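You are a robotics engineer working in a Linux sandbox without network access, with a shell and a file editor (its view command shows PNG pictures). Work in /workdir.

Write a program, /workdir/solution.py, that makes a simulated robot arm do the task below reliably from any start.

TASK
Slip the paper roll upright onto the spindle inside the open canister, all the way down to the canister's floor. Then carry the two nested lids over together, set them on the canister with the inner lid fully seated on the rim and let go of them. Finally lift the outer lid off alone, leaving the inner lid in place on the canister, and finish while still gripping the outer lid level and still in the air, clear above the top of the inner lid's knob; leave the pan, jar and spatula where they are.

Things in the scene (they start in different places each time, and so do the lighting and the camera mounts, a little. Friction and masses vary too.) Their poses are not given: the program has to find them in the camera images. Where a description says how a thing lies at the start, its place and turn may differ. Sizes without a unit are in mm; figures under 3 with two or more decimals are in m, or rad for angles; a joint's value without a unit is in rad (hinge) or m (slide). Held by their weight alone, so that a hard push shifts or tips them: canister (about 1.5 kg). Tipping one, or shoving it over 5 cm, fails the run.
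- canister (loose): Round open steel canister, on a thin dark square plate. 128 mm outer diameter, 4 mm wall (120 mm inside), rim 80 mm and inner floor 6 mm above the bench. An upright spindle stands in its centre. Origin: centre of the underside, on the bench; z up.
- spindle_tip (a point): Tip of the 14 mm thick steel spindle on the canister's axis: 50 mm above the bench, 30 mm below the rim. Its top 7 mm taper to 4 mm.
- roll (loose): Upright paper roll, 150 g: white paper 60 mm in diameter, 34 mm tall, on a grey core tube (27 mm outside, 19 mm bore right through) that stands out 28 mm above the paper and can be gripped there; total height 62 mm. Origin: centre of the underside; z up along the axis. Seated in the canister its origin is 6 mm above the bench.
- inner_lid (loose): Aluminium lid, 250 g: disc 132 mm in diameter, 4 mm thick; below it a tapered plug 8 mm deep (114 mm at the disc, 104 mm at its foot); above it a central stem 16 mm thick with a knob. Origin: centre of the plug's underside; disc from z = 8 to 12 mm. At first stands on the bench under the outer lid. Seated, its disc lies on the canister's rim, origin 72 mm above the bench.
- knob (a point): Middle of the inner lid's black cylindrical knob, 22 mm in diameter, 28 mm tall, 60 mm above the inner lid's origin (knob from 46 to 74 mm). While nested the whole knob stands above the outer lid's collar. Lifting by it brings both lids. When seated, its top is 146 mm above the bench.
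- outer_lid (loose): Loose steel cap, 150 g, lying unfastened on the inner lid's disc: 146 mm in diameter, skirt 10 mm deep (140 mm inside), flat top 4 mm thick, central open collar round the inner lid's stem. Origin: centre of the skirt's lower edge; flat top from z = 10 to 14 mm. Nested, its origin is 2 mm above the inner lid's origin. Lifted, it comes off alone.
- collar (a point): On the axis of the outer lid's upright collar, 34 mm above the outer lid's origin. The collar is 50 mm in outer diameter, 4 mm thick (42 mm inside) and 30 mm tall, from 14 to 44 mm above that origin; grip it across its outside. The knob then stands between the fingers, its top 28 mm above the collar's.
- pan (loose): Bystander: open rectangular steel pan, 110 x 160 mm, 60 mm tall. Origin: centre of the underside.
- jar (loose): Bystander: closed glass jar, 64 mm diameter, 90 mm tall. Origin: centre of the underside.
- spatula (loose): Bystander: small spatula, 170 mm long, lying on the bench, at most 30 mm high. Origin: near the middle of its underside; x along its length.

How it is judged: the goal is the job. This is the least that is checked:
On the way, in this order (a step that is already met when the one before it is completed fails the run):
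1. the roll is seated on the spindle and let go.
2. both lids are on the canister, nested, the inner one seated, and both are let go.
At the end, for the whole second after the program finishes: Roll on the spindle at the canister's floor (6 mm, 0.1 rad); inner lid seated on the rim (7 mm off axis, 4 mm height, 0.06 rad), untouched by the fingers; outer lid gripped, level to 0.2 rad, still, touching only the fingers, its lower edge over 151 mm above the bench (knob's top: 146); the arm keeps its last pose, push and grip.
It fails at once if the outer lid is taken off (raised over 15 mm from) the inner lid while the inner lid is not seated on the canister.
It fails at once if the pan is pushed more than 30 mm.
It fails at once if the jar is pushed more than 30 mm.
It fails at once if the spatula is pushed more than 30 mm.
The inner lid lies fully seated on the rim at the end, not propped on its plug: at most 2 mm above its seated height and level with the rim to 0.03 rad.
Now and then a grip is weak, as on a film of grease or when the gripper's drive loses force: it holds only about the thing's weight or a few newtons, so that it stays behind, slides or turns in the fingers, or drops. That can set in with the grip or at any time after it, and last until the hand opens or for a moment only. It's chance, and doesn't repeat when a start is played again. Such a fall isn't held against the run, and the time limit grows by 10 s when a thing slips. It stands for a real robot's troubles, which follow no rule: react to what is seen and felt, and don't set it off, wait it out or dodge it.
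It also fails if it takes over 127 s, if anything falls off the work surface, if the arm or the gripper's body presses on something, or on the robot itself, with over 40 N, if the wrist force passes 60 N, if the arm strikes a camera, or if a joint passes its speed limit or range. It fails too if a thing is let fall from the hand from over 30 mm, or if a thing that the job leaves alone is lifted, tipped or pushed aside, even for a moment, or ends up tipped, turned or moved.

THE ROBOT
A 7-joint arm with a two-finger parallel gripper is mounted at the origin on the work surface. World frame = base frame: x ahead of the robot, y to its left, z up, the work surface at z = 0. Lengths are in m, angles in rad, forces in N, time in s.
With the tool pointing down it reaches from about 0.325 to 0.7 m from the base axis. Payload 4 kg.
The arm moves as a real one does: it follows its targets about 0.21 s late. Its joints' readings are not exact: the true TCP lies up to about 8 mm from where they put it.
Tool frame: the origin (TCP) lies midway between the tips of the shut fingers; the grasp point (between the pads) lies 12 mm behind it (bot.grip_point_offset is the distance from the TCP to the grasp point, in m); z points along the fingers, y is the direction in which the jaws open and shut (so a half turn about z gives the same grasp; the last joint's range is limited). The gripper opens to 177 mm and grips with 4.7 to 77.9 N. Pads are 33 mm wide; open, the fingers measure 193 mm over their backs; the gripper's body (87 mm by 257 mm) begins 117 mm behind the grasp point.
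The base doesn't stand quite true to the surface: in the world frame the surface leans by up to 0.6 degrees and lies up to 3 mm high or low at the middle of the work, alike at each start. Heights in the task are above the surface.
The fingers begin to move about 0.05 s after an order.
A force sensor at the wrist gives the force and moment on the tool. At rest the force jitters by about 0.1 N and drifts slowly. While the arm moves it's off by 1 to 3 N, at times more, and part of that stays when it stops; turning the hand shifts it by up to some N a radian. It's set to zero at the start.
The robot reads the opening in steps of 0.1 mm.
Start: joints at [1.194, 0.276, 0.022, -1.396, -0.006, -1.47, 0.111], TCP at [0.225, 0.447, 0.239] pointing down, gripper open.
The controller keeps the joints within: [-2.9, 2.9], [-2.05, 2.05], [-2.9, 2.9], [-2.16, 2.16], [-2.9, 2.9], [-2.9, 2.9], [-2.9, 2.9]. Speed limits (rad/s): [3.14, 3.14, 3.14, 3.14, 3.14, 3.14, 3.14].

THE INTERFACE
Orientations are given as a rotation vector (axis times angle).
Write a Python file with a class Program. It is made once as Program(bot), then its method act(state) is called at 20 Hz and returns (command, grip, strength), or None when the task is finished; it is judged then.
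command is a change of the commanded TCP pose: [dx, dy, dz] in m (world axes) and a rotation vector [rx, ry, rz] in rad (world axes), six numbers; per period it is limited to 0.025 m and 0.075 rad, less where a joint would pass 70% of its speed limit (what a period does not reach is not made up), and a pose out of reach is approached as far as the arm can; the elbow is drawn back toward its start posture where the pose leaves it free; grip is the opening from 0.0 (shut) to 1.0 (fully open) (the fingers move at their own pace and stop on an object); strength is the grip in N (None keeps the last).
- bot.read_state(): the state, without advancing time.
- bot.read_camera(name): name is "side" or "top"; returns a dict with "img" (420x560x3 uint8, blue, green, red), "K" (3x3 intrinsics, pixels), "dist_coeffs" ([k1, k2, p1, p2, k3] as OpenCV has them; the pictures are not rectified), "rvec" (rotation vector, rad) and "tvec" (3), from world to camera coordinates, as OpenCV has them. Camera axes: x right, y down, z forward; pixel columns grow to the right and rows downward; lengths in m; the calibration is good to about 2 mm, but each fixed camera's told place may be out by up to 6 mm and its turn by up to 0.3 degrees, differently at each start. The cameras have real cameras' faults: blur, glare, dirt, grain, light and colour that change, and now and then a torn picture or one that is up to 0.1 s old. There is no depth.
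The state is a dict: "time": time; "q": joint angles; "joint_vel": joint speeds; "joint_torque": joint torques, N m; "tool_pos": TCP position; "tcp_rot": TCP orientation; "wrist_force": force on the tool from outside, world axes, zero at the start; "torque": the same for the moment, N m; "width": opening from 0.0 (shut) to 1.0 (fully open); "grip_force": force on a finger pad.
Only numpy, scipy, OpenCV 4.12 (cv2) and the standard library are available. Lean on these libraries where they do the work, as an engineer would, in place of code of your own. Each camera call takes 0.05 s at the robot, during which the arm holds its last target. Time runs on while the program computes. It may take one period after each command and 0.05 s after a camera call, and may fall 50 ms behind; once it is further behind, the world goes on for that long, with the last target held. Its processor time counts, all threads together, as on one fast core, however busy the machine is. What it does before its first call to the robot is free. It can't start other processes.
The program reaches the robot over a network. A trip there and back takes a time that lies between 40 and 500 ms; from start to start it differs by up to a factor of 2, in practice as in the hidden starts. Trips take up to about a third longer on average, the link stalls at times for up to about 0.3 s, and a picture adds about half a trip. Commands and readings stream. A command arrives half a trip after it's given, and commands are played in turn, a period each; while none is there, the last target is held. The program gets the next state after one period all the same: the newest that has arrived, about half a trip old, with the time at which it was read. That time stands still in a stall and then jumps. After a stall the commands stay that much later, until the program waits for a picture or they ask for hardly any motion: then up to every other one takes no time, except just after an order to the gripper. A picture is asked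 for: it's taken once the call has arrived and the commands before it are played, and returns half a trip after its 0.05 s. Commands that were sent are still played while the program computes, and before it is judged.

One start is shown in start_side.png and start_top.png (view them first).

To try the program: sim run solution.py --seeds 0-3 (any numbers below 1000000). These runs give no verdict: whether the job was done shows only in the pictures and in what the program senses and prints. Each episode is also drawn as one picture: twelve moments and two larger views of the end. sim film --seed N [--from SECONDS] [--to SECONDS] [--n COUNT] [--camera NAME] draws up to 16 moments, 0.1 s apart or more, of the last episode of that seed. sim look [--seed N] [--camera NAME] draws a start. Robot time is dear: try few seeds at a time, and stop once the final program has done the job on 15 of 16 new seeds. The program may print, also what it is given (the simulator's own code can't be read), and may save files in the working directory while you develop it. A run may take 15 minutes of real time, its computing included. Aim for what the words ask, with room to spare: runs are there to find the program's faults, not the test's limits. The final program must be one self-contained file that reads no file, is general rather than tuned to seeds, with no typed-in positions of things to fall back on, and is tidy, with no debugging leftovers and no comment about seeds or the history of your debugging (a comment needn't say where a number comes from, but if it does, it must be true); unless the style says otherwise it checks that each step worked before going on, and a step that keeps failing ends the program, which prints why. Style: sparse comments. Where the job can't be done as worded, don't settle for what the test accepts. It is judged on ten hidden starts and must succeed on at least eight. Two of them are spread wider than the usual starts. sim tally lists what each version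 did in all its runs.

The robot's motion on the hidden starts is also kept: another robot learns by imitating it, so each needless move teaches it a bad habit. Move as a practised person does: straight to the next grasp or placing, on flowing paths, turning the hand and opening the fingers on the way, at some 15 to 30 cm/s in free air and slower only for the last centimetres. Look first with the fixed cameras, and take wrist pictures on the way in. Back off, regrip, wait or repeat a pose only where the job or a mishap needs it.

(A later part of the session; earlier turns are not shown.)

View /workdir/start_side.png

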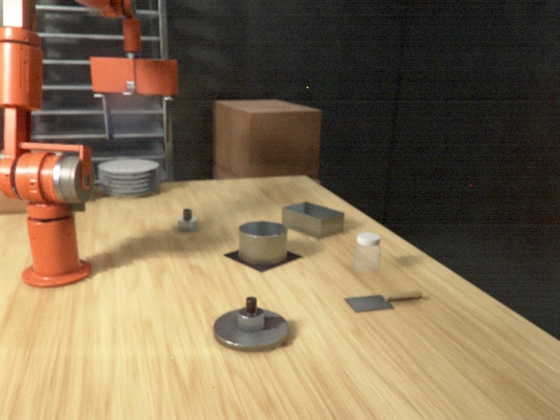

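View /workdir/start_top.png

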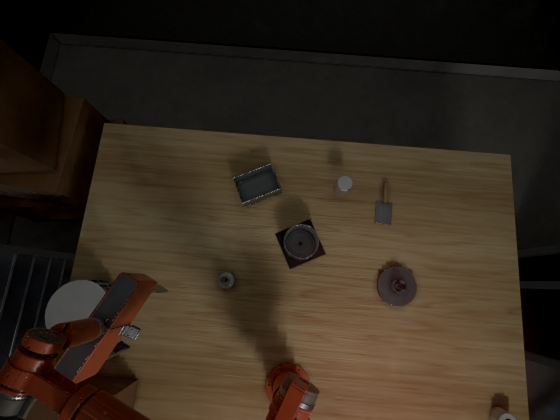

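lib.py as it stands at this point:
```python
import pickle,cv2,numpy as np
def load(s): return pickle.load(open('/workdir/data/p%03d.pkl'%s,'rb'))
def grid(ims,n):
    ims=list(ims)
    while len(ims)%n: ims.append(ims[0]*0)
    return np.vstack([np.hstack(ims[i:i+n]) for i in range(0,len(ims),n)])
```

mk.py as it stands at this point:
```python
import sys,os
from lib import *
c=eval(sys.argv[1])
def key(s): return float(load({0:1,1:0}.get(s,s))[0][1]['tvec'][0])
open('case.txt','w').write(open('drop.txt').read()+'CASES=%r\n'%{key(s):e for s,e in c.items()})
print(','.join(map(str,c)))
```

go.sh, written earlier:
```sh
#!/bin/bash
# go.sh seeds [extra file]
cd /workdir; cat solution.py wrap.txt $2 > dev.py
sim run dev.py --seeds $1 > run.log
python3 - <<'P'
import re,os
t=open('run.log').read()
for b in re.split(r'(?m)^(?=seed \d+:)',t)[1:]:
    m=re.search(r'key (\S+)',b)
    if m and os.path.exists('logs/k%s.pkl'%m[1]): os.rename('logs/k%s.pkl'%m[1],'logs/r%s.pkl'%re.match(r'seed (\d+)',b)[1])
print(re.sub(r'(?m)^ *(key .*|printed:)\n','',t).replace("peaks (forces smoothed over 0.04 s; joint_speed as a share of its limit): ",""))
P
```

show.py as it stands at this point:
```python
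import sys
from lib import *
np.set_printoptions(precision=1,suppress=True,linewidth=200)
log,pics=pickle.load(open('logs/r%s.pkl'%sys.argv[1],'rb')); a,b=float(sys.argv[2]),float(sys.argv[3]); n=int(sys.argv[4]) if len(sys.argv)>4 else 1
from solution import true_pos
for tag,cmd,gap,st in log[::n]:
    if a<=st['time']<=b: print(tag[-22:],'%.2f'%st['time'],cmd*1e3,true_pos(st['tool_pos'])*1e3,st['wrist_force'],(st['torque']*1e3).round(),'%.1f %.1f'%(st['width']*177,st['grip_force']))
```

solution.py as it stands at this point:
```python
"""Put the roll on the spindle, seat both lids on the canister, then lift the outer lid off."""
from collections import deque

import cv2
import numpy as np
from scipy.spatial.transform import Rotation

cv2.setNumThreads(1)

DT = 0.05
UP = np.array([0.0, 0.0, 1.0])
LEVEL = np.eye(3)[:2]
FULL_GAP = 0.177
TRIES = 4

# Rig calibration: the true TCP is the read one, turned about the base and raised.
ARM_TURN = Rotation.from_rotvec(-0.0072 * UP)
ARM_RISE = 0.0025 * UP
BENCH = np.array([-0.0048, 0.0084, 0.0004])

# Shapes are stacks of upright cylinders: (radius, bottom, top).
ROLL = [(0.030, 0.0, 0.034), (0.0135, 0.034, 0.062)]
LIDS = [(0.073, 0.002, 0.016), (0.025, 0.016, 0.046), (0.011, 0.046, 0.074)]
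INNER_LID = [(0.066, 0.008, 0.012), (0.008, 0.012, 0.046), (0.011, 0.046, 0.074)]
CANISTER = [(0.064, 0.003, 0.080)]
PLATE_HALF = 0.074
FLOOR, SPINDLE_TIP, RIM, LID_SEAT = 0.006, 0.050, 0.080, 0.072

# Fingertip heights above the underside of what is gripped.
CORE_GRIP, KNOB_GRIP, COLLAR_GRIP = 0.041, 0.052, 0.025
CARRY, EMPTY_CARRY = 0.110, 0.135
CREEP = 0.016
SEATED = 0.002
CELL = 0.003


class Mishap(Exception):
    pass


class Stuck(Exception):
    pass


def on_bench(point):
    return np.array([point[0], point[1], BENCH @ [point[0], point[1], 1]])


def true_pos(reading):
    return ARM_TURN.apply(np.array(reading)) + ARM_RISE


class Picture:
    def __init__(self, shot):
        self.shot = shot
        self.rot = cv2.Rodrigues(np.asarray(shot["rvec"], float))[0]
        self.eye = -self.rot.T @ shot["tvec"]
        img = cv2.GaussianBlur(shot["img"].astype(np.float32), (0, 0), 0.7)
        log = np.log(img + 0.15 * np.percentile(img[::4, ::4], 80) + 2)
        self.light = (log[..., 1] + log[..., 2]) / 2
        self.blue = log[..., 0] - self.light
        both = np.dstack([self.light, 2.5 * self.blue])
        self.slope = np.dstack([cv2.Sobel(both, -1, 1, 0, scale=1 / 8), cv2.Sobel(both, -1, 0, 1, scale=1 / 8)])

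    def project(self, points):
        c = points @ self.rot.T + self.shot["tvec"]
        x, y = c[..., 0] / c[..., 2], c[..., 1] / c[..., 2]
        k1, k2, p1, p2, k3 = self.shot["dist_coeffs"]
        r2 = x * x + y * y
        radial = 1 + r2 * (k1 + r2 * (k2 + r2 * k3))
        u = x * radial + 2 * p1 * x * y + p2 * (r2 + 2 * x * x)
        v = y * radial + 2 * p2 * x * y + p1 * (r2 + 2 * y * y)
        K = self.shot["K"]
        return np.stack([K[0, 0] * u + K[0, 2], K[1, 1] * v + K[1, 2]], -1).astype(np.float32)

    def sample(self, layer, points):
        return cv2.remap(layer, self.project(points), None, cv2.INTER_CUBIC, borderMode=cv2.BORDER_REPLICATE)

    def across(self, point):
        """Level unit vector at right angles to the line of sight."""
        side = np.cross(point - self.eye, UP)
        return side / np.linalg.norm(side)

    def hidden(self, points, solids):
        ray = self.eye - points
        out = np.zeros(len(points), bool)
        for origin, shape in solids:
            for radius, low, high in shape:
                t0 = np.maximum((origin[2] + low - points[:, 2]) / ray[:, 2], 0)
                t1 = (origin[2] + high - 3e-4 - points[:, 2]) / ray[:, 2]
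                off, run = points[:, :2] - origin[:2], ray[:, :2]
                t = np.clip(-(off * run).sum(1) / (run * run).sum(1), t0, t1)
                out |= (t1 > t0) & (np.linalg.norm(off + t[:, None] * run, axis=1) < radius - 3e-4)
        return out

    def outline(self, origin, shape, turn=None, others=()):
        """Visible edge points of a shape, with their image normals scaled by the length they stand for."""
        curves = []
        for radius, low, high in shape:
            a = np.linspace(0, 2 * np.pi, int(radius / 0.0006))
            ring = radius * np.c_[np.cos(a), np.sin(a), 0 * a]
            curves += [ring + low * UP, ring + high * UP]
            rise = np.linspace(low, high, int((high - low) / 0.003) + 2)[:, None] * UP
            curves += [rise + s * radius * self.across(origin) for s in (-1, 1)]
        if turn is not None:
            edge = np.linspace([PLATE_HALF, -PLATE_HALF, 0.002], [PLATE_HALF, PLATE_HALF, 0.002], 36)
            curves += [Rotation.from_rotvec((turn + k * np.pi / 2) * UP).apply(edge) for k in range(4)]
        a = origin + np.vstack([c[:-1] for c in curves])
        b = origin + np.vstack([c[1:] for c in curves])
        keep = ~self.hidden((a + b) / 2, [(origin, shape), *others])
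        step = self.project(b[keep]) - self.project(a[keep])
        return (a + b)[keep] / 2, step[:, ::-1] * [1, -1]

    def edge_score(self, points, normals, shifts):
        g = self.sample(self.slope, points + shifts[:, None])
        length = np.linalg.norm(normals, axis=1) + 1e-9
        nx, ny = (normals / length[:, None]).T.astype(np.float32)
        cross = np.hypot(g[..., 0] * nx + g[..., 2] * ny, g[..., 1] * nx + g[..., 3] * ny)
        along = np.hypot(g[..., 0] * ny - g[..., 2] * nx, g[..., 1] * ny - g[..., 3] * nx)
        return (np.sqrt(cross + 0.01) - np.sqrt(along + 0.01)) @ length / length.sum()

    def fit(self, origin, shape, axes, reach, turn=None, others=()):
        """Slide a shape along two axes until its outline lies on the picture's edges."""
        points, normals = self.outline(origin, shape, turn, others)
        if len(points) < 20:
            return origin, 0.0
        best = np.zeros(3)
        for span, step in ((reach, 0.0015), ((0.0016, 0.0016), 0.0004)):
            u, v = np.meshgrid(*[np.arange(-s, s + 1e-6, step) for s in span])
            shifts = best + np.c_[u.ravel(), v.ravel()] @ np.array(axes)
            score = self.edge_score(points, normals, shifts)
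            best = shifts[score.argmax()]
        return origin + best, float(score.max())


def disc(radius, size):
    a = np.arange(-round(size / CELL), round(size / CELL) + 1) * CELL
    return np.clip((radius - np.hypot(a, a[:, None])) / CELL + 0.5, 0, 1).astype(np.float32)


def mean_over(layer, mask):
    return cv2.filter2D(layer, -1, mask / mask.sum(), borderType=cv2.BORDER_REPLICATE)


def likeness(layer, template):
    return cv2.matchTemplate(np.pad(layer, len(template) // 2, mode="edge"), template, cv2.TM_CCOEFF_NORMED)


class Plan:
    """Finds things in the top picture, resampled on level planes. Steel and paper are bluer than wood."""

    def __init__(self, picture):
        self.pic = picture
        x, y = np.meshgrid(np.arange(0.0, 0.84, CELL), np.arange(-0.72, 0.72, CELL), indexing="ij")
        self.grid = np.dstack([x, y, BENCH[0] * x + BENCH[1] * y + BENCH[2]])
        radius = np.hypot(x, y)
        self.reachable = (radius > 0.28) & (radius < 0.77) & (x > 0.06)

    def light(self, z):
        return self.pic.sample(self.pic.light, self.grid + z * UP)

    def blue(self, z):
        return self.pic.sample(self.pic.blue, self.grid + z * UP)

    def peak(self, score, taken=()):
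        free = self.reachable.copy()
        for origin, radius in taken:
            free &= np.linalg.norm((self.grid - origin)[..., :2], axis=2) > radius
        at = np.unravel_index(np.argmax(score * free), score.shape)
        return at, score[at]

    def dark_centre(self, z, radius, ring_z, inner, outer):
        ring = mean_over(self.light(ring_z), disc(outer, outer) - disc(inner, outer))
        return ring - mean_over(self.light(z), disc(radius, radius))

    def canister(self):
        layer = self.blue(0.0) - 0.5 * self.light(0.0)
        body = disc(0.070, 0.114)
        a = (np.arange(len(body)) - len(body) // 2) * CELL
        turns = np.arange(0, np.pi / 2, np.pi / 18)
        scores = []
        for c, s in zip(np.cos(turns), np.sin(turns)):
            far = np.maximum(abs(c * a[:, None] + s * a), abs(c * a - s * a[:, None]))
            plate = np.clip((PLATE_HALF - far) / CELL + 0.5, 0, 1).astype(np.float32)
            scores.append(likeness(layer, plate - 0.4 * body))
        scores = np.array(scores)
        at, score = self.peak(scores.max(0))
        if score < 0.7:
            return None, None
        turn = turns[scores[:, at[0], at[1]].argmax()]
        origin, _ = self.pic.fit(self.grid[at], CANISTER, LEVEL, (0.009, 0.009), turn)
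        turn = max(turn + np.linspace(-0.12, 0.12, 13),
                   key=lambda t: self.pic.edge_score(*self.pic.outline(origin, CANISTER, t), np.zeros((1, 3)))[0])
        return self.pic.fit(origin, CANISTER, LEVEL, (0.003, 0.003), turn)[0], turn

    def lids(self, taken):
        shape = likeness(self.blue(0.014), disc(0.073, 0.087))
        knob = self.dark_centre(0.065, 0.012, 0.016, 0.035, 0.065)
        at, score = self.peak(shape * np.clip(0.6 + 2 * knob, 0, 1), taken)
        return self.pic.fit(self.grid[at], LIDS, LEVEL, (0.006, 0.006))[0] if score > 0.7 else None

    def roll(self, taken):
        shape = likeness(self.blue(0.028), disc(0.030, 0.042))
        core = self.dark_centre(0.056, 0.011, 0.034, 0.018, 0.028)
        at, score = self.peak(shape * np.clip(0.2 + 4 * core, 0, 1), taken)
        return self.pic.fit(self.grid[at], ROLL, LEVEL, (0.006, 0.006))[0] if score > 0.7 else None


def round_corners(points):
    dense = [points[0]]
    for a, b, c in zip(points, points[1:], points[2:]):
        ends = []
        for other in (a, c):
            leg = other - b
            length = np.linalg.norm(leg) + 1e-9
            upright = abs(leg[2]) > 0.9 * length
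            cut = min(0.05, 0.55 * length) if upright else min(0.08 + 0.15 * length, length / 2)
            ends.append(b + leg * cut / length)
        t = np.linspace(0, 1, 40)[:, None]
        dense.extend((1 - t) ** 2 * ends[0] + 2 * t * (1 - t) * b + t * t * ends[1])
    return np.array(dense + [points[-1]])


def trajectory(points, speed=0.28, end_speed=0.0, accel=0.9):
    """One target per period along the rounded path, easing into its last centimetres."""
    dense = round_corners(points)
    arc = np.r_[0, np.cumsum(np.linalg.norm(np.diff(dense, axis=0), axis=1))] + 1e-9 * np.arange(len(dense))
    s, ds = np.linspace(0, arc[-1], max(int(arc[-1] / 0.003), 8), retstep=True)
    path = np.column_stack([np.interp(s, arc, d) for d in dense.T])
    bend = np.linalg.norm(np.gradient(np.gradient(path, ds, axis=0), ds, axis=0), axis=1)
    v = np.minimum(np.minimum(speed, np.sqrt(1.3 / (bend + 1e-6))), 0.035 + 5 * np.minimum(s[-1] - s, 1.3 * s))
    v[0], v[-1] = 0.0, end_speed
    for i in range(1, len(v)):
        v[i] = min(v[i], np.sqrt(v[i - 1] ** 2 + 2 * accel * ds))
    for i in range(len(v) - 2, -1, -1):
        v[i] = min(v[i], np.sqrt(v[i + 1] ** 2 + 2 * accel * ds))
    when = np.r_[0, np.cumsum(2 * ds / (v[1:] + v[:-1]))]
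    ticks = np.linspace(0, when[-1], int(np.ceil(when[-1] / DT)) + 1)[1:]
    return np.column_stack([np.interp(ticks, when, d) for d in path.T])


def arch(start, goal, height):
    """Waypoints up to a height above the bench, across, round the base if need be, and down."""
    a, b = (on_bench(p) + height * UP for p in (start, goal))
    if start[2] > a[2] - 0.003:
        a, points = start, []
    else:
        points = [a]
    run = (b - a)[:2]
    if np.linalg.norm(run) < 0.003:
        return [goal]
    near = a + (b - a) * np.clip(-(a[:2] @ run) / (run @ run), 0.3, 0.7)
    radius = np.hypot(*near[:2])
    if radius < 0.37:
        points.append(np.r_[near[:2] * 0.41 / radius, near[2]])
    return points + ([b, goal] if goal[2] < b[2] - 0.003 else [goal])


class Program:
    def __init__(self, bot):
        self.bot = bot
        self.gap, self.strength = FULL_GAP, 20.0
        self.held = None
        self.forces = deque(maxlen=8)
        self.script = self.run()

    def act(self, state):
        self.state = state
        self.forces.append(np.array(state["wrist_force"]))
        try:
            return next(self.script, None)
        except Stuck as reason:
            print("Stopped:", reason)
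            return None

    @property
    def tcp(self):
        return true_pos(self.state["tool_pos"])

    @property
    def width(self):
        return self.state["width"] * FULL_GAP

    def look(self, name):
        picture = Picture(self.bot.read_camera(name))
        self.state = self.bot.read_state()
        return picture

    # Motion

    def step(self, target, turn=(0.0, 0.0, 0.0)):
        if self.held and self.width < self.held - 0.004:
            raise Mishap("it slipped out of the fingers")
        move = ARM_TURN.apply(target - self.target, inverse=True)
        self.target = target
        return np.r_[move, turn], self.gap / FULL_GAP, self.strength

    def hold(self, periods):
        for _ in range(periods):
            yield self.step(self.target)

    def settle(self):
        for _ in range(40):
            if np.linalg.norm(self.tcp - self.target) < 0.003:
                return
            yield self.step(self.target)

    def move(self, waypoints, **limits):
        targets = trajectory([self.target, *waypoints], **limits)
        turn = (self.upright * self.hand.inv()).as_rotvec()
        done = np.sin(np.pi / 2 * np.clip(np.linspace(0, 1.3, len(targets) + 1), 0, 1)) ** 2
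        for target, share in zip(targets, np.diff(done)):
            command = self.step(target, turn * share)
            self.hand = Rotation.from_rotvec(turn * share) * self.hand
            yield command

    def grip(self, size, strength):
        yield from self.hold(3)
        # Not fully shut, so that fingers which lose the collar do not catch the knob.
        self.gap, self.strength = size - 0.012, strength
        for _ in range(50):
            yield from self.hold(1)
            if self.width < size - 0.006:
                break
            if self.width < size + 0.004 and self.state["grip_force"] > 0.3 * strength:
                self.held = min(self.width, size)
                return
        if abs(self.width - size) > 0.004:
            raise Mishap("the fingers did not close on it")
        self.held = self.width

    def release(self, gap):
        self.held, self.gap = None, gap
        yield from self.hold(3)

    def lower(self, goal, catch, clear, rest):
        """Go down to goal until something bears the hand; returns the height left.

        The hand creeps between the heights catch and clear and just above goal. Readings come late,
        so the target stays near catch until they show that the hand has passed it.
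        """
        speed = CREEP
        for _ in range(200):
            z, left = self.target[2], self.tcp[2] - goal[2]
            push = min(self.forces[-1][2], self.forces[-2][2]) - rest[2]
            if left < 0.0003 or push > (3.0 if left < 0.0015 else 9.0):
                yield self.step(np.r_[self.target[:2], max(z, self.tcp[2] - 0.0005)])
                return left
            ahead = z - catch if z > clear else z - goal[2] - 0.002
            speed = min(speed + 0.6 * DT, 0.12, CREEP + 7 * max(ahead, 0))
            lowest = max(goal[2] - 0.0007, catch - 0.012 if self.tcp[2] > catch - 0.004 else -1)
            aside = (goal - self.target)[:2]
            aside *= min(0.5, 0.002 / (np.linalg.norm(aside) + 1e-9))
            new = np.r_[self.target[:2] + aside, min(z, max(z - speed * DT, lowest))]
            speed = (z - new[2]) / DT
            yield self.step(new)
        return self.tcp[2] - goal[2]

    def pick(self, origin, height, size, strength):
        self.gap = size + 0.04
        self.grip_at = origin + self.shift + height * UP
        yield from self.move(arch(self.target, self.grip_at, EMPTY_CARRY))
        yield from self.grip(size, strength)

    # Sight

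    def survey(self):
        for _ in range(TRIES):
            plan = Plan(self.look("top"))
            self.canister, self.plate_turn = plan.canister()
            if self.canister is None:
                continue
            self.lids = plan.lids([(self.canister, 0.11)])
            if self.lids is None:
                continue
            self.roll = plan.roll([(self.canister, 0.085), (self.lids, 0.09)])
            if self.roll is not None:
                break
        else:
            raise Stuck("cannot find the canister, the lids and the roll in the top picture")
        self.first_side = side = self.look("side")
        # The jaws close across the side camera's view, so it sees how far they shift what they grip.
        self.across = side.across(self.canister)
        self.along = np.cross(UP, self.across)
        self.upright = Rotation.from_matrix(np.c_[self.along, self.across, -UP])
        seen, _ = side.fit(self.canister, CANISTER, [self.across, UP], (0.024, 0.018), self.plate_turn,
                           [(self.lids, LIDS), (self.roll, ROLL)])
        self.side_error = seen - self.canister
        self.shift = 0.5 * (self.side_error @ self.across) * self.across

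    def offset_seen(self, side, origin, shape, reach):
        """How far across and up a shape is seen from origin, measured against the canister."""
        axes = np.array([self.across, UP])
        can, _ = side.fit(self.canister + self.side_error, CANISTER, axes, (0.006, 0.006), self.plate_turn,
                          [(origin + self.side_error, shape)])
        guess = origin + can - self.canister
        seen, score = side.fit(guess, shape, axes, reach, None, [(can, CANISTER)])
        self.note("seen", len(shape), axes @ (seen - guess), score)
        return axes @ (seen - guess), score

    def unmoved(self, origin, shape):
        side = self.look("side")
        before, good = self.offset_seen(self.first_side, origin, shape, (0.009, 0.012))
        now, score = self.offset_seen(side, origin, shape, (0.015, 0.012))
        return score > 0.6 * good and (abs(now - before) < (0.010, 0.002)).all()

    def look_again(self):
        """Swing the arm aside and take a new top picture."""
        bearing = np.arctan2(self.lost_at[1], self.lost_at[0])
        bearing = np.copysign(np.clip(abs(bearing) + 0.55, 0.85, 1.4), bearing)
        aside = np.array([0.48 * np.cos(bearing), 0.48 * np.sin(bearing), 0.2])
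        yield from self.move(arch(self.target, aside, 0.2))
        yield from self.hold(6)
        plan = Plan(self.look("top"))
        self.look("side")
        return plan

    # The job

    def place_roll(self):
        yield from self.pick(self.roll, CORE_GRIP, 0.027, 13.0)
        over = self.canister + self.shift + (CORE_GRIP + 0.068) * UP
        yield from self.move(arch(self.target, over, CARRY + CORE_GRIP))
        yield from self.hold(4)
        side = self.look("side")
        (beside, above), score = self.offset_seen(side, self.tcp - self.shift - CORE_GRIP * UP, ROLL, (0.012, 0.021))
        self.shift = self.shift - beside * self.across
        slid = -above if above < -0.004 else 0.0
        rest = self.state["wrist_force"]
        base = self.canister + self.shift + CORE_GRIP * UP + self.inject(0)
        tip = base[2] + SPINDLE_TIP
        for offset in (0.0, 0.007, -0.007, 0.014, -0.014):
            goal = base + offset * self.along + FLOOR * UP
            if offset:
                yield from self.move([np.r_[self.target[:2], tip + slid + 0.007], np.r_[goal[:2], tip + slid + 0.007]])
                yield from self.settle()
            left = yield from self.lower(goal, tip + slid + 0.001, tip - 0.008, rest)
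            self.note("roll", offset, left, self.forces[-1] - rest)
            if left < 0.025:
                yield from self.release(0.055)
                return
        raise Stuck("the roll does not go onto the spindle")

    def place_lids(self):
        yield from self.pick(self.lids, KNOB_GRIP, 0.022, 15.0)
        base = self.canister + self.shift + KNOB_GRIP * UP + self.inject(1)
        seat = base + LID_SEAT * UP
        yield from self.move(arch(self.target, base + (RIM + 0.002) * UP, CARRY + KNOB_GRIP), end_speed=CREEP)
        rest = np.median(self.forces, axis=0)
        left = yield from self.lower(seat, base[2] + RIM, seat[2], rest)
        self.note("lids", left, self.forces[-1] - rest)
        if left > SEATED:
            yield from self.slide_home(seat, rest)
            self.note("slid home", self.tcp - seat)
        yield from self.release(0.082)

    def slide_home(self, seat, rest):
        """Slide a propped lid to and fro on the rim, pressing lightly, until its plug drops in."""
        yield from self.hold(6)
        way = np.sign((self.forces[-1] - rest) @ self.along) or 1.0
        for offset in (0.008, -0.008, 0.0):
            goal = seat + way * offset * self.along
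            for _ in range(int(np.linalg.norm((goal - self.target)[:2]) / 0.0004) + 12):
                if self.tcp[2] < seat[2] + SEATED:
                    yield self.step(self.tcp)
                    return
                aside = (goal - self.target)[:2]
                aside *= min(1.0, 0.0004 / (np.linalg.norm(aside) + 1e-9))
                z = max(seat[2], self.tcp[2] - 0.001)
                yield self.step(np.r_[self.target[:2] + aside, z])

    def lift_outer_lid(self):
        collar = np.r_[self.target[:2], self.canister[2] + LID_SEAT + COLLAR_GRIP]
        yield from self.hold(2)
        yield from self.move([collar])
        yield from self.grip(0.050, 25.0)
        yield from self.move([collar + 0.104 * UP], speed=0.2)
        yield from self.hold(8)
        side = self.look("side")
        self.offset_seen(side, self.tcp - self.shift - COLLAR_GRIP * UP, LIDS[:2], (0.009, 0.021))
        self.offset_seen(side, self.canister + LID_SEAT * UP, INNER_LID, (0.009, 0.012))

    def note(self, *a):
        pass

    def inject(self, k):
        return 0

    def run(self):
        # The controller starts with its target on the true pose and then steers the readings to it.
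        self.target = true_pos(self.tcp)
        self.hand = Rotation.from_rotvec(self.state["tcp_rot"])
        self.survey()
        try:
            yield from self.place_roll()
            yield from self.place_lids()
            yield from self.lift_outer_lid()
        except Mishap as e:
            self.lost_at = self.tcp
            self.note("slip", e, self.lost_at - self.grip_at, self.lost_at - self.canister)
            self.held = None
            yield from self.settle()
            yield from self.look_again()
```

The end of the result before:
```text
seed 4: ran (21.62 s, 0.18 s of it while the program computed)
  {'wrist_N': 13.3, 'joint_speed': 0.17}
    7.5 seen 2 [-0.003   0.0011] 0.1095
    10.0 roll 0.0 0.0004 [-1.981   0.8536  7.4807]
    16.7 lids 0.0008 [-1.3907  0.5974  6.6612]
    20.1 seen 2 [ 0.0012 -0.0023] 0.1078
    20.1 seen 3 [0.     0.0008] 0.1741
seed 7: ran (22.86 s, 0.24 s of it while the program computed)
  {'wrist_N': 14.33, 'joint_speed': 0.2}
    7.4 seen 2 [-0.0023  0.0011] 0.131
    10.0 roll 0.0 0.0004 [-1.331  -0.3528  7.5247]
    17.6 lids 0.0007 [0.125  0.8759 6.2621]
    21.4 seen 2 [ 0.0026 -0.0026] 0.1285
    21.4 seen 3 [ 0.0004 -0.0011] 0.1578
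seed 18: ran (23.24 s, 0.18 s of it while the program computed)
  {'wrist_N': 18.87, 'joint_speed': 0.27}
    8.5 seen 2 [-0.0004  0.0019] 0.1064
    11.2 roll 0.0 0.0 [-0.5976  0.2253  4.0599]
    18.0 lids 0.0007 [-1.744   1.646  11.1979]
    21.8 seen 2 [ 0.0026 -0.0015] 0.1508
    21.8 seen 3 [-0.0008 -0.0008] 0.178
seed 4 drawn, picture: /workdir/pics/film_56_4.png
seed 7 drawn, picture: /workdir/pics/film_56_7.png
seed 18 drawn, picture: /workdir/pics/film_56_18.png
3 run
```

```bash
cd /workdir; python3 - <<'E'
from lib import *
from solution import *
import time
np.set_printoptions(precision=4,suppress=True)
for s in (9,11,15,12,13,17,19):
    log,pics=pickle.load(open('logs/r%s.pkl'%s,'rb')); v=pics[-1][4]
    for k in (0,-2):
        p=Picture(pics[k][2]); c=v['canister']
        o,sc=p.fit(c+FLOOR*UP,ROLL,LEVEL,(.009,.009),None,[]) ; t=time.time()
        l,sl=p.fit(c+LID_SEAT*UP,LIDS,LEVEL,(.06,.06)); t=time.time()-t
        P=Plan(p); c2,_=P.canister(); at=np.unravel_index(np.argmin(np.linalg.norm(P.grid-c,axis=2)),P.reachable.shape)
        print(s,k,o-c,round(sc,3),'core %.2f'%P.dark_centre(.06,.011,.04,.018,.028)[at],'ring %.2f'%(mean_over(P.light(.04),disc(.028,.028)-disc(.018,.028))[at]-mean_over(P.light(.04),disc(.048,.048)-disc(.036,.048))[at]),'lids',l-c,round(sl,3),'%.2f'%t,None if c2 is None else c2-c, k and (P.roll([(c,.085),(v['lids'],.09)]), P.lids([(c,.11)])))
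# tears
for s in range(22):
    d=load(s)
    for k in (0,1):
        a,b=[cv2.GaussianBlur(d[k+j][1]['img'].astype('f4').mean(2),(0,0),1) for j in (0,2)]
        sh=[cv2.phaseCorrelate(a[r:r+40].copy(),b[r:r+40].copy(),cv2.createHanningWindow((560,40),cv2.CV_32F))[0][0] for r in range(140,380,40)]
        if np.abs(sh).max()>.6: print('tear?',s,k,np.round(sh,1))
E
```

```text
9 0 [-0.0094  0.0038  0.006 ] 0.053 core 0.16 ring 0.03 lids [-0.0075  0.0015  0.072 ] 0.124 2.01 [0. 0. 0.] 0
9 -2 [-0.0106  0.0064  0.006 ] 0.063 core 0.16 ring 0.04 lids [-0.0195 -0.0019  0.072 ] 0.136 0.34 [0.     0.0004 0.    ] (None, array([0.4478, 0.351 , 0.0011]))
11 0 [-0.0086 -0.0004  0.006 ] 0.019 core 0.10 ring 0.02 lids [-0.0116 -0.0052  0.072 ] 0.108 0.41 [0. 0. 0.] 0
11 -2 [-0.0083 -0.0015  0.006 ] 0.023 core 0.07 ring 0.00 lids [-0.0105 -0.0034  0.072 ] 0.111 1.21 [ 0.  0. -0.] (None, array([0.4349, 0.3882, 0.0015]))
15 0 [-0.0075  0.0015  0.006 ] 0.048 core 0.17 ring 0.07 lids [-0.0131 -0.0064  0.072 ] 0.149 0.37 [0. 0. 0.] 0
15 -2 [ 0.0026 -0.009   0.006 ] 0.094 core 0.22 ring 0.01 lids [-0.0108 -0.0045  0.072 ] 0.152 0.35 [-0.0003  0.      0.    ] (array([0.2805, 0.4343, 0.0027]), array([0.3502, 0.291 , 0.0012]))
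12 0 [-0.0056  0.0026  0.006 ] 0.037 core 0.18 ring 0.03 lids [0.0023 0.0086 0.072 ] 0.159 0.95 [0. 0. 0.] 0
12 -2 [0.0015 0.0023 0.006 ] 0.236 core 0.59 ring 0.29 lids [-0.0041 -0.0011  0.072 ] 0.198 0.31 [ 0.  0. -0.] (array([0.2861, 0.4313, 0.0027]), array([ 0.4046, -0.3814, -0.0047]))
13 0 [-0.0106  0.0049  0.006 ] 0.038 core 0.11 ring 0.04 lids [-0.015  -0.0004  0.072 ] 0.118 0.47 [0. 0. 0.] 0
13 -2 [-0.0008  0.0015  0.006 ] 0.24 core 0.74 ring 0.44 lids [-0.018   0.0008  0.072 ] 0.195 1.11 [-0.0003  0.      0.    ] (None, array([ 0.5328, -0.2017, -0.0039]))
17 0 [-0.0106 -0.0029  0.006 ] 0.047 core 0.16 ring 0.03 lids [-0.0128  0.0049  0.072 ] 0.138 0.36 [0. 0. 0.] 0
17 -2 [-0.0004 -0.0019  0.006 ] 0.295 core 0.67 ring 0.66 lids [-0.0139  0.0022  0.072 ] 0.194 1.21 [-0.0005 -0.0001 -0.    ] (None, array([ 0.5115,  0.123 , -0.001 ]))
19 0 [-0.0106  0.0037  0.006 ] 0.05 core 0.11 ring 0.07 lids [-0.0139 -0.0023  0.072 ] 0.129 0.95 [0. 0. 0.] 0
19 -2 [ 0.0037 -0.0023  0.006 ] 0.326 core 0.82 ring 0.59 lids [-0.0135 -0.0041  0.072 ] 0.234 0.36 [ 0.0041 -0.0004 -0.    ] (None, None)
```

```bash
cd /workdir; python3 - <<'E'
t=open('solution.py').read()
i=t.index("    def grip(self")
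t=t[:i]+'''    def grip(self, size, strength):
        yield from self.hold(3)
        # Not fully shut, so that fingers which lose the collar do not catch the knob.
        self.gap, self.strength = size - 0.012, strength
        yield from self.hold(6)
        for period in range(40):
            if self.width < size - 0.006:
                break
            if self.width < size + 0.004 and self.state["grip_force"] > 0.3 * strength:
                self.held = min(self.width, size)
                return
            yield self.step(self.target + (0.001 * UP if period < 10 else 0))
        if abs(self.width - size) > 0.004:
            raise Mishap("the fingers did not close on it")
        self.held = self.width

    def release(self, gap):
        self.held, self.gap = None, gap
        yield from self.hold(3)

    def lower(self, goal, catch, clear, rest):
        """Go down to goal until something bears the hand; returns the height left.

        The hand creeps between the heights catch and clear and just above goal. Readings come late,
        so the target stays near catch until they show that the hand has passed it.
        """
        speed = CREEP
        for _ in range(160):
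            z, left = self.target[2], self.tcp[2] - goal[2]
            push = min(self.forces[-1][2], self.forces[-2][2]) - rest[2]
            if left < 0.0003 or push > (3.0 if left < 0.0015 else 9.0):
                yield self.step(np.r_[self.target[:2], max(z, self.tcp[2] - 0.0005)])
                return left
            ahead = z - catch if z > clear else z - goal[2] - 0.002
            speed = min(speed + 0.6 * DT, 0.12, CREEP + 7 * max(ahead, 0))
            lowest = goal[2] - 0.0007
            if self.tcp[2] > catch - 0.004:
                lowest = max(lowest, catch - 0.012)
            aside = (goal - self.target)[:2]
            aside *= min(0.5, 0.002 / (np.linalg.norm(aside) + 1e-9))
            new = np.r_[self.target[:2] + aside, min(z, max(z - speed * DT, lowest))]
            speed = (z - new[2]) / DT
            yield self.step(new)
        return self.tcp[2] - goal[2]

    def pick(self, origin, height, size, strength):
        self.gap = size + 0.04
        self.grip_at = origin + self.shift + height * UP
        yield from self.move(arch(self.target, self.grip_at, max(EMPTY_CARRY, self.grip_at[2] + 0.05)))
        yield from self.grip(size, strength)

    def survey(self):
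        for _ in range(TRIES):
            plan = Plan(self.look("top"))
            self.canister, self.plate_turn = plan.canister()
            if self.canister is None:
                continue
            self.lids = plan.lids(plan.outside(self.canister, 0.11))
            if self.lids is None:
                continue
            self.roll = plan.roll(plan.outside(self.canister, 0.085) & plan.outside(self.lids, 0.09))
            if self.roll is not None:
                break
        else:
            raise Stuck("cannot find the canister, the lids and the roll in the top picture")
        for _ in range(TRIES):
            self.first_side = side = self.look("side")
            # The jaws close across the side camera's view, so it sees how far they shift what they grip.
            self.across = side.across(self.canister)
            seen, score = side.fit(self.canister, CANISTER, [self.across, UP], (0.024, 0.018), self.plate_turn,
                                   [(self.lids, LIDS), (self.roll, ROLL)])
            if score > SEEN:
                break
        else:
            raise Stuck("cannot find the canister in the side picture")
        self.along = np.cross(UP, self.across)
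        self.upright = Rotation.from_matrix(np.c_[self.along, self.across, -UP])
        self.side_error = seen - self.canister
        self.shift = 0.5 * (self.side_error @ self.across) * self.across

    def offset_seen(self, side, origin, shape, reach):
        """How far across and up a shape is seen from origin, measured against the canister."""
        axes = np.array([self.across, UP])
        can, _ = side.fit(self.canister + self.side_error, CANISTER, axes, (0.006, 0.006), self.plate_turn,
                          [(origin + self.side_error, shape)])
        guess = origin + can - self.canister
        seen, score = side.fit(guess, shape, axes, reach, None, [(can, CANISTER)])
        return axes @ (seen - guess), score

    def place_roll(self):
        yield from self.pick(self.roll, CORE_GRIP, 0.027, 13.0)
        over = self.canister + self.shift + (CORE_GRIP + 0.068) * UP
        yield from self.move(arch(self.target, over, CARRY + CORE_GRIP))
        yield from self.hold(4)
        slid = self.aim_roll()
        rest = self.state["wrist_force"]
        base = self.canister + self.shift + (CORE_GRIP + slid) * UP
        tip = base[2] + SPINDLE_TIP
        for offset in (0.0, 0.007, -0.007, 0.014, -0.014):
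            goal = base + offset * self.along + FLOOR * UP
            if offset:
                print("The roll missed the spindle; trying beside it")
                yield from self.move([np.r_[self.target[:2], tip + 0.008], np.r_[goal[:2], tip + 0.008]])
                yield from self.settle()
            left = yield from self.lower(goal, tip + 0.001, tip - 0.008 - slid, rest)
            if left < 0.022:
                break
        else:
            raise Stuck("the roll does not go onto the spindle")
        yield from self.release(0.055)
        if left > 0.004:
            raise Mishap("it stopped short of the floor")

    def aim_roll(self):
        """Line the held roll up with the canister; returns how far it has slid down in the fingers."""
        looks = []
        while len(looks) < 3 and not (looks and looks[-1][1] > SEEN):
            side = self.look("side")
            looks.append(self.offset_seen(side, self.tcp - self.shift - CORE_GRIP * UP, ROLL, (0.015, 0.021)))
        (beside, above), score = max(looks, key=lambda look: look[1])
        if score < 0.6 * SEEN:
            return 0.0
        self.shift = self.shift - beside * self.across
        return -above if above < -0.004 else 0.0

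    def place_lids(self):
        yield from self.pick(self.lids, KNOB_GRIP, 0.022, 15.0)
        base = self.canister + self.shift + KNOB_GRIP * UP
        seat = base + LID_SEAT * UP
        yield from self.move(arch(self.target, base + (RIM + 0.002) * UP, CARRY + KNOB_GRIP), end_speed=CREEP)
        left = yield from self.lower(seat, base[2] + RIM, seat[2], np.median(self.forces, axis=0))
        yield from self.release(COLLAR_GAP)
        if left > 0.002:
            raise Mishap("they stopped short of the seat")

    def lift_outer_lid(self):
        seat = self.canister + LID_SEAT * UP
        self.gap, self.grip_at = COLLAR_GAP, seat + self.shift + COLLAR_GRIP * UP
        yield from self.hold(2)
        yield from self.move(arch(self.target, self.grip_at, 0.185))
        yield from self.grip(0.050, 20.0)
        yield from self.move([self.grip_at + 0.104 * UP], speed=0.2)
        yield from self.hold(8)
        for _ in range(TRIES):
            side = self.look("side")
            outer, outer_score = self.offset_seen(side, self.tcp - self.shift - COLLAR_GRIP * UP, OUTER_LID, (0.009, 0.024))
            inner, inner_score = self.offset_seen(side, seat, INNER_LID, (0.012, 0.012))
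            if (outer_score > SEEN and outer[1] < -0.008) or self.state["grip_force"] < 0.7 * self.strength:
                raise Mishap("it is slipping in the fingers")
            if min(outer_score, inner_score) > SEEN and (abs(inner) < (0.006, 0.004)).all():
                return
        raise Stuck("cannot see the outer lid in the hand and the inner lid on the rim")

    def stayed_behind(self, side, origin, shape):
        gone = self.lost_at - self.grip_at
        if np.linalg.norm(gone[:2]) > 0.008 or gone[2] > 0.05:
            return False
        before, good = self.offset_seen(self.first_side, origin, shape, (0.009, 0.012))
        now, score = self.offset_seen(side, origin, shape, (0.015, 0.012))
        return score > max(0.6 * good, SEEN) and (abs(now - before) < (0.010, 0.002)).all()

    def swing_aside(self):
        bearing = np.arctan2(self.lost_at[1], self.lost_at[0])
        bearing = np.copysign(np.clip(abs(bearing) + 0.65, 0.95, 1.45), bearing)
        yield from self.move(arch(self.target, np.array([0.48 * np.cos(bearing), 0.48 * np.sin(bearing), 0.2]), 0.2))
        yield from self.hold(6)

    def look_again(self):
        """A new plan, and the part of it in which a thing that was lost may stand."""
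        plan = Plan(self.look("top"))
        canister, turn = plan.canister()
        if canister is not None and np.linalg.norm(canister - self.canister) < 0.05:
            self.canister, self.plate_turn = canister, turn
        return plan, ~plan.outside(self.lost_at, 0.2) & plan.outside(self.canister, 0.085)

    def recover_roll(self):
        """Find the roll again; True if it is on the spindle already."""
        yield from self.release(0.055)
        if self.stayed_behind(self.look("side"), self.roll, ROLL):
            return False
        yield from self.swing_aside()
        for _ in range(TRIES):
            plan, near = self.look_again()
            inside, score = plan.pic.fit(self.canister + FLOOR * UP, ROLL, LEVEL, (0.009, 0.009))
            if score > 0.14 and np.linalg.norm((inside - self.canister)[:2]) < 0.005:
                return True
            self.roll = plan.roll(near & plan.outside(self.lids, 0.09))
            if self.roll is not None:
                return False
        raise Stuck("the roll is neither upright on the bench nor on the spindle")

    def recover_lids(self):
        """Find the lids again; True if they are seated already."""
        yield from self.release(0.062)
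        side = self.look("side")
        if self.stayed_behind(side, self.lids, LIDS):
            return False
        yield from self.swing_aside()
        for _ in range(TRIES):
            plan, near = self.look_again()
            self.lids = plan.lids(near & plan.outside(self.canister, 0.11))
            if self.lids is not None:
                return False
            on_rim, _ = plan.pic.fit(self.canister + LID_SEAT * UP, LIDS, LEVEL, (0.045, 0.045))
            seen, score = self.offset_seen(side, on_rim, LIDS, (0.009, 0.015))
            if score > 1.5 * SEEN and abs(seen[0]) < 0.006:
                off_axis = np.linalg.norm((on_rim - self.canister)[:2])
                self.lids = on_rim + np.clip(0.6 * (off_axis - 0.003), 0, 0.006) * UP
                return off_axis < 0.0035 and seen[1] < 0.003
        raise Stuck("the lids lie neither flat on the bench nor on the canister")

    def recover_outer_lid(self):
        """Put the outer lid back if it is still in the hand, and see that it is nested."""
        if abs(self.width - 0.050) < 0.004:
            yield from self.move([self.grip_at + 0.025 * UP], end_speed=CREEP)
            yield from self.lower(self.grip_at, self.grip_at[2] + 0.012, self.grip_at[2], np.median(self.forces, axis=0))
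        yield from self.release(COLLAR_GAP)
        for _ in range(TRIES):
            seen, score = self.offset_seen(self.look("side"), self.canister + LID_SEAT * UP, LIDS, (0.012, 0.015))
            if score > SEEN and (abs(seen) < (0.010, 0.006)).all():
                return False
        raise Stuck("the outer lid does not lie on the inner lid")

    def attempt(self, name, action, recover):
        for tries_left in reversed(range(TRIES)):
            try:
                yield from action()
                return
            except Mishap as mishap:
                if not tries_left:
                    raise Stuck(f"{name} keeps failing: {mishap}") from None
                print(f"{name}: {mishap}")
            self.held, self.lost_at = None, self.tcp
            if (yield from recover()):
                return

    def run(self):
        # The controller starts with its target on the true pose and then steers the readings to it.
        self.target = true_pos(self.tcp)
        self.hand = Rotation.from_rotvec(self.state["tcp_rot"])
        self.survey()
        yield from self.attempt("Placing the roll", self.place_roll, self.recover_roll)
        yield from self.attempt("Placing the lids", self.place_lids, self.recover_lids)
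        yield from self.attempt("Lifting the outer lid", self.lift_outer_lid, self.recover_outer_lid)
        print("Done")
'''
def rep(a,b):
    global t
    assert t.count(a)==1,(a,t.count(a)); t=t.replace(a,b)
rep('''        self.state = self.bot.read_state()
        return picture

    # Motion

    def step(self, target, turn=(0.0, 0.0, 0.0)):
        if self.held and self.width < self.held - 0.004:
            raise Mishap("it slipped out of the fingers")
''','''        self.state = self.bot.read_state()
        self.check_grip()
        return picture

    def check_grip(self):
        if self.held and self.width < self.held - 0.004:
            raise Mishap("slipped out of the fingers")

    def step(self, target, turn=(0.0, 0.0, 0.0)):
        self.check_grip()
''')
rep('''    def peak(self, score, taken=()):
        free = self.reachable.copy()
        for origin, radius in taken:
            free &= np.linalg.norm((self.grid - origin)[..., :2], axis=2) > radius
        at = np.unravel_index(np.argmax(score * free), score.shape)
''','''    def outside(self, origin, radius):
        return np.linalg.norm((self.grid - origin)[..., :2], axis=2) > radius

    def peak(self, score, area=True):
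        score = score * (self.reachable & area)
        at = np.unravel_index(np.argmax(score), score.shape)
''')
t=t.replace("taken)","area)")
rep("SEATED = 0.002\n","COLLAR_GAP = 0.082\nSEEN = 0.065\n")
rep('''LIDS = [(0.073, 0.002, 0.016), (0.025, 0.016, 0.046), (0.011, 0.046, 0.074)]
INNER_LID = [(0.066, 0.008, 0.012), (0.008, 0.012, 0.046), (0.011, 0.046, 0.074)]
''','''INNER_LID = [(0.066, 0.008, 0.012), (0.008, 0.012, 0.046), (0.011, 0.046, 0.074)]
OUTER_LID = [(0.073, 0.002, 0.016), (0.025, 0.016, 0.046)]
LIDS = OUTER_LID + INNER_LID[2:]
''')
rep('''    if np.linalg.norm(run) < 0.003:
        return [goal]
''','''    if np.linalg.norm(run) < 0.003 and goal[2] < start[2] - 0.015:
        return [goal]
''')
rep("(run @ run), 0.3","(run @ run + 1e-9), 0.3")
open('solution.py','w').write(t)
w=open('wrap.txt').read()
w+='''    def offset_seen(s, side, origin, shape, reach):
        r = super().offset_seen(side, origin, shape, reach); s.note(sys._getframe(1).f_code.co_name, 'seen', r[0]*1e3, r[1]); return r
    def lower(s, goal, *a):
        if hasattr(s, 'inject'): goal = goal + s.inject(int(goal[2] > .1))
        r = yield from super().lower(goal, *a); s.note('left', r*1e3, s.forces[-1] - a[-1]); return r
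'''
w=w.replace("p = super().look(name);","p = super().look(name);").replace("precision=4","precision=1")
open('wrap.txt','w').write(w)
d=open('drop.txt').read()
d=d.replace("        return s.along*e[k]*1e-3","        s.n_inj = getattr(s,'n_inj',[0,0]); s.n_inj[k] += 1\n        return s.along*e[k]*1e-3*(k==0 or s.n_inj[k]==1)")
d=d.replace("(h < z if z > 0 else h > -z)","(h < z if z > 0 else h > -z)")
open('drop.txt','w').write(d)
E
./go.sh $(python3 mk.py "{9:('place_roll',.3,1),12:('place_roll',.05,1),17:('place_lids',.25,1),19:('place_lids',.06,1),20:('lift_outer_lid',1,-.19),21:('place_roll',1,-.045),8:('x',0,0,13,9),10:('x',0,0,-12,-10)}") case.txt
```

```text
seed 9: ran (34.88 s, 0.44 s of it while the program computed)
  {'wrist_N': 10.24, 'joint_speed': 0.25}
    6.8 FORCED DROP 0.2876 0.1501
    Placing the roll: slipped out of the fingers
    17.4 aim_roll seen [-0.4  3.4] 0.0991
    19.8 left 0.4221 [-0.1  0.7  5.3]
    Placing the lids: slipped out of the fingers
    24.7 stayed_behind seen [-1.1  0.4] 0.1685
    24.7 stayed_behind seen [-3.  -0.8] 0.166
    30.1 left 0.5929 [1.6 1.2 6. ]
    33.4 lift_outer_lid seen [ 1.5 -1.9] 0.1323
    33.4 lift_outer_lid seen [-0.7  0.4] 0.1569
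    Done
seed 12: ran (31.26 s, 0.57 s of it while the program computed)
  {'wrist_N': 14.35, 'joint_speed': 0.24}
    5.4 FORCED DROP 0.0478 0.1493
    Placing the roll: slipped out of the fingers
    Placing the lids: slipped out of the fingers
    16.6 stayed_behind seen [ 3. -3.] 0.183
    16.6 stayed_behind seen [-7.9 -3.4] 0.1672
    26.1 left 1.2786 [ 1.1 -0.3 13.7]
    29.8 lift_outer_lid seen [-1.5  0.7] 0.1812
    29.8 lift_outer_lid seen [-3.  -0.4] 0.2078
    Done
seed 17: ran (30.37 s, 0.57 s of it while the program computed)
  {'wrist_N': 11.57, 'joint_speed': 0.26}
    8.7 aim_roll seen [-0.7  3.4] 0.1057
    10.9 left 0.2661 [0.7 0.5 2.9]
    15.3 FORCED DROP 0.2379 0.1643
    Placing the lids: slipped out of the fingers
    25.6 left 0.8295 [0.4 1.7 8.3]
    29.0 lift_outer_lid seen [1.5 0. ] 0.1419
    29.0 lift_outer_lid seen [-1.5 -0.8] 0.1555
    Done
seed 19: ran (31.37 s, 0.87 s of it while the program computed)
  {'wrist_N': 40.27, 'joint_speed': 0.3}
    8.6 aim_roll seen [1.5 1.9] 0.1234
    10.9 left -0.0105 [-0.1  0.3  1. ]
    15.2 FORCED DROP 0.0475 0.1603
    16.3 left 22.3892 [-9.1  2.4 35.7]
    Placing the lids: they stopped short of the seat
    20.5 recover_lids seen [2.6 9. ] 0.1009
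    26.6 left 0.6846 [ 0.7 -0.3  4. ]
    29.9 lift_outer_lid seen [1.5 1.1] 0.1675
    29.9 lift_outer_lid seen [1.5 0.7] 0.1618
    Done
seed 20: ran (28.76 s, 0.24 s of it while the program computed)
  {'wrist_N': 15.78, 'joint_speed': 0.33}
    8.6 aim_roll seen [0.4 1.9] 0.1334
    11.1 left 0.093 [-0.3 -0.3  0.3]
    18.8 left 0.534 [-1.7  1.5 10.4]
    21.1 FORCED DROP 0.0 0.1933
    Lifting the outer lid: slipped out of the fingers
    23.3 recover_outer_lid seen [-0.4  0.4] 0.1501
    27.3 lift_outer_lid seen [-3.  -1.5] 0.157
    27.3 lift_outer_lid seen [1.5 1.5] 0.1855
    Done
seed 21: ran (26.27 s, 0.24 s of it while the program computed)
  {'wrist_N': 16.75, 'joint_speed': 0.29}
    5.5 FORCED DROP 0.2104 0.0485
    Placing the roll: slipped out of the fingers
    7.2 stayed_behind seen [ 0.  -1.9] 0.1591
    7.2 stayed_behind seen [ 3.7 -1.5] 0.1459
    11.9 aim_roll seen [3.8 0.8] 0.111
    14.3 left 0.5831 [-1.5  1.2  8. ]
    21.3 left 0.6309 [-0.3  1.9 10.6]
    24.8 lift_outer_lid seen [ 0.4 -0.4] 0.1604
    24.8 lift_outer_lid seen [-1.9 -0. ] 0.2047
    Done
seed 8: stopped at 13.57 s: the force at the wrist passed 60 N (13.57 s, 0.26 s of it while the program computed)
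  {'wrist_N': 61.2, 'joint_speed': 0.3}
    9.4 aim_roll seen [0.7 2.7] 0.1201
    10.5 left 42.7737 [-1.6  0.9  9.9]
    The roll missed the spindle; trying beside it
    13.1 left 36.6792 [-1.3  2.8 13. ]
    The roll missed the spindle; trying beside it
seed 10: ran (34.76 s, 0.73 s of it while the program computed)
  {'wrist_N': 25.75, 'joint_speed': 0.22}
    7.2 aim_roll seen [-3.4  1.1] 0.1194
    8.4 left 43.3099 [-3.9  0.1 15.2]
    The roll missed the spindle; trying beside it
    12.1 left 1.2688 [-0.8  1.8  9.8]
    19.0 left 4.9302 [-2.   8.2 20.7]
    Placing the lids: they stopped short of the seat
    23.5 recover_lids seen [1.5 0. ] 0.1412
    29.5 left 1.5488 [-2.  -1.1 12.1]
    33.2 lift_outer_lid seen [-0.4 -2.6] 0.1494
    33.2 lift_outer_lid seen [1.1 0.4] 0.1546
    Done
seed 8 drawn, picture: /workdir/pics/film_64_8.png
seed 9 drawn, picture: /workdir/pics/film_64_9.png
seed 10 drawn, picture: /workdir/pics/film_64_10.png
seed 12 drawn, picture: /workdir/pics/film_64_12.png
seed 17 drawn, picture: /workdir/pics/film_64_17.png
seed 19 drawn, picture: /workdir/pics/film_64_19.png
seed 20 drawn, picture: /workdir/pics/film_64_20.png
seed 21 drawn, picture: /workdir/pics/film_64_21.png
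8 run
```

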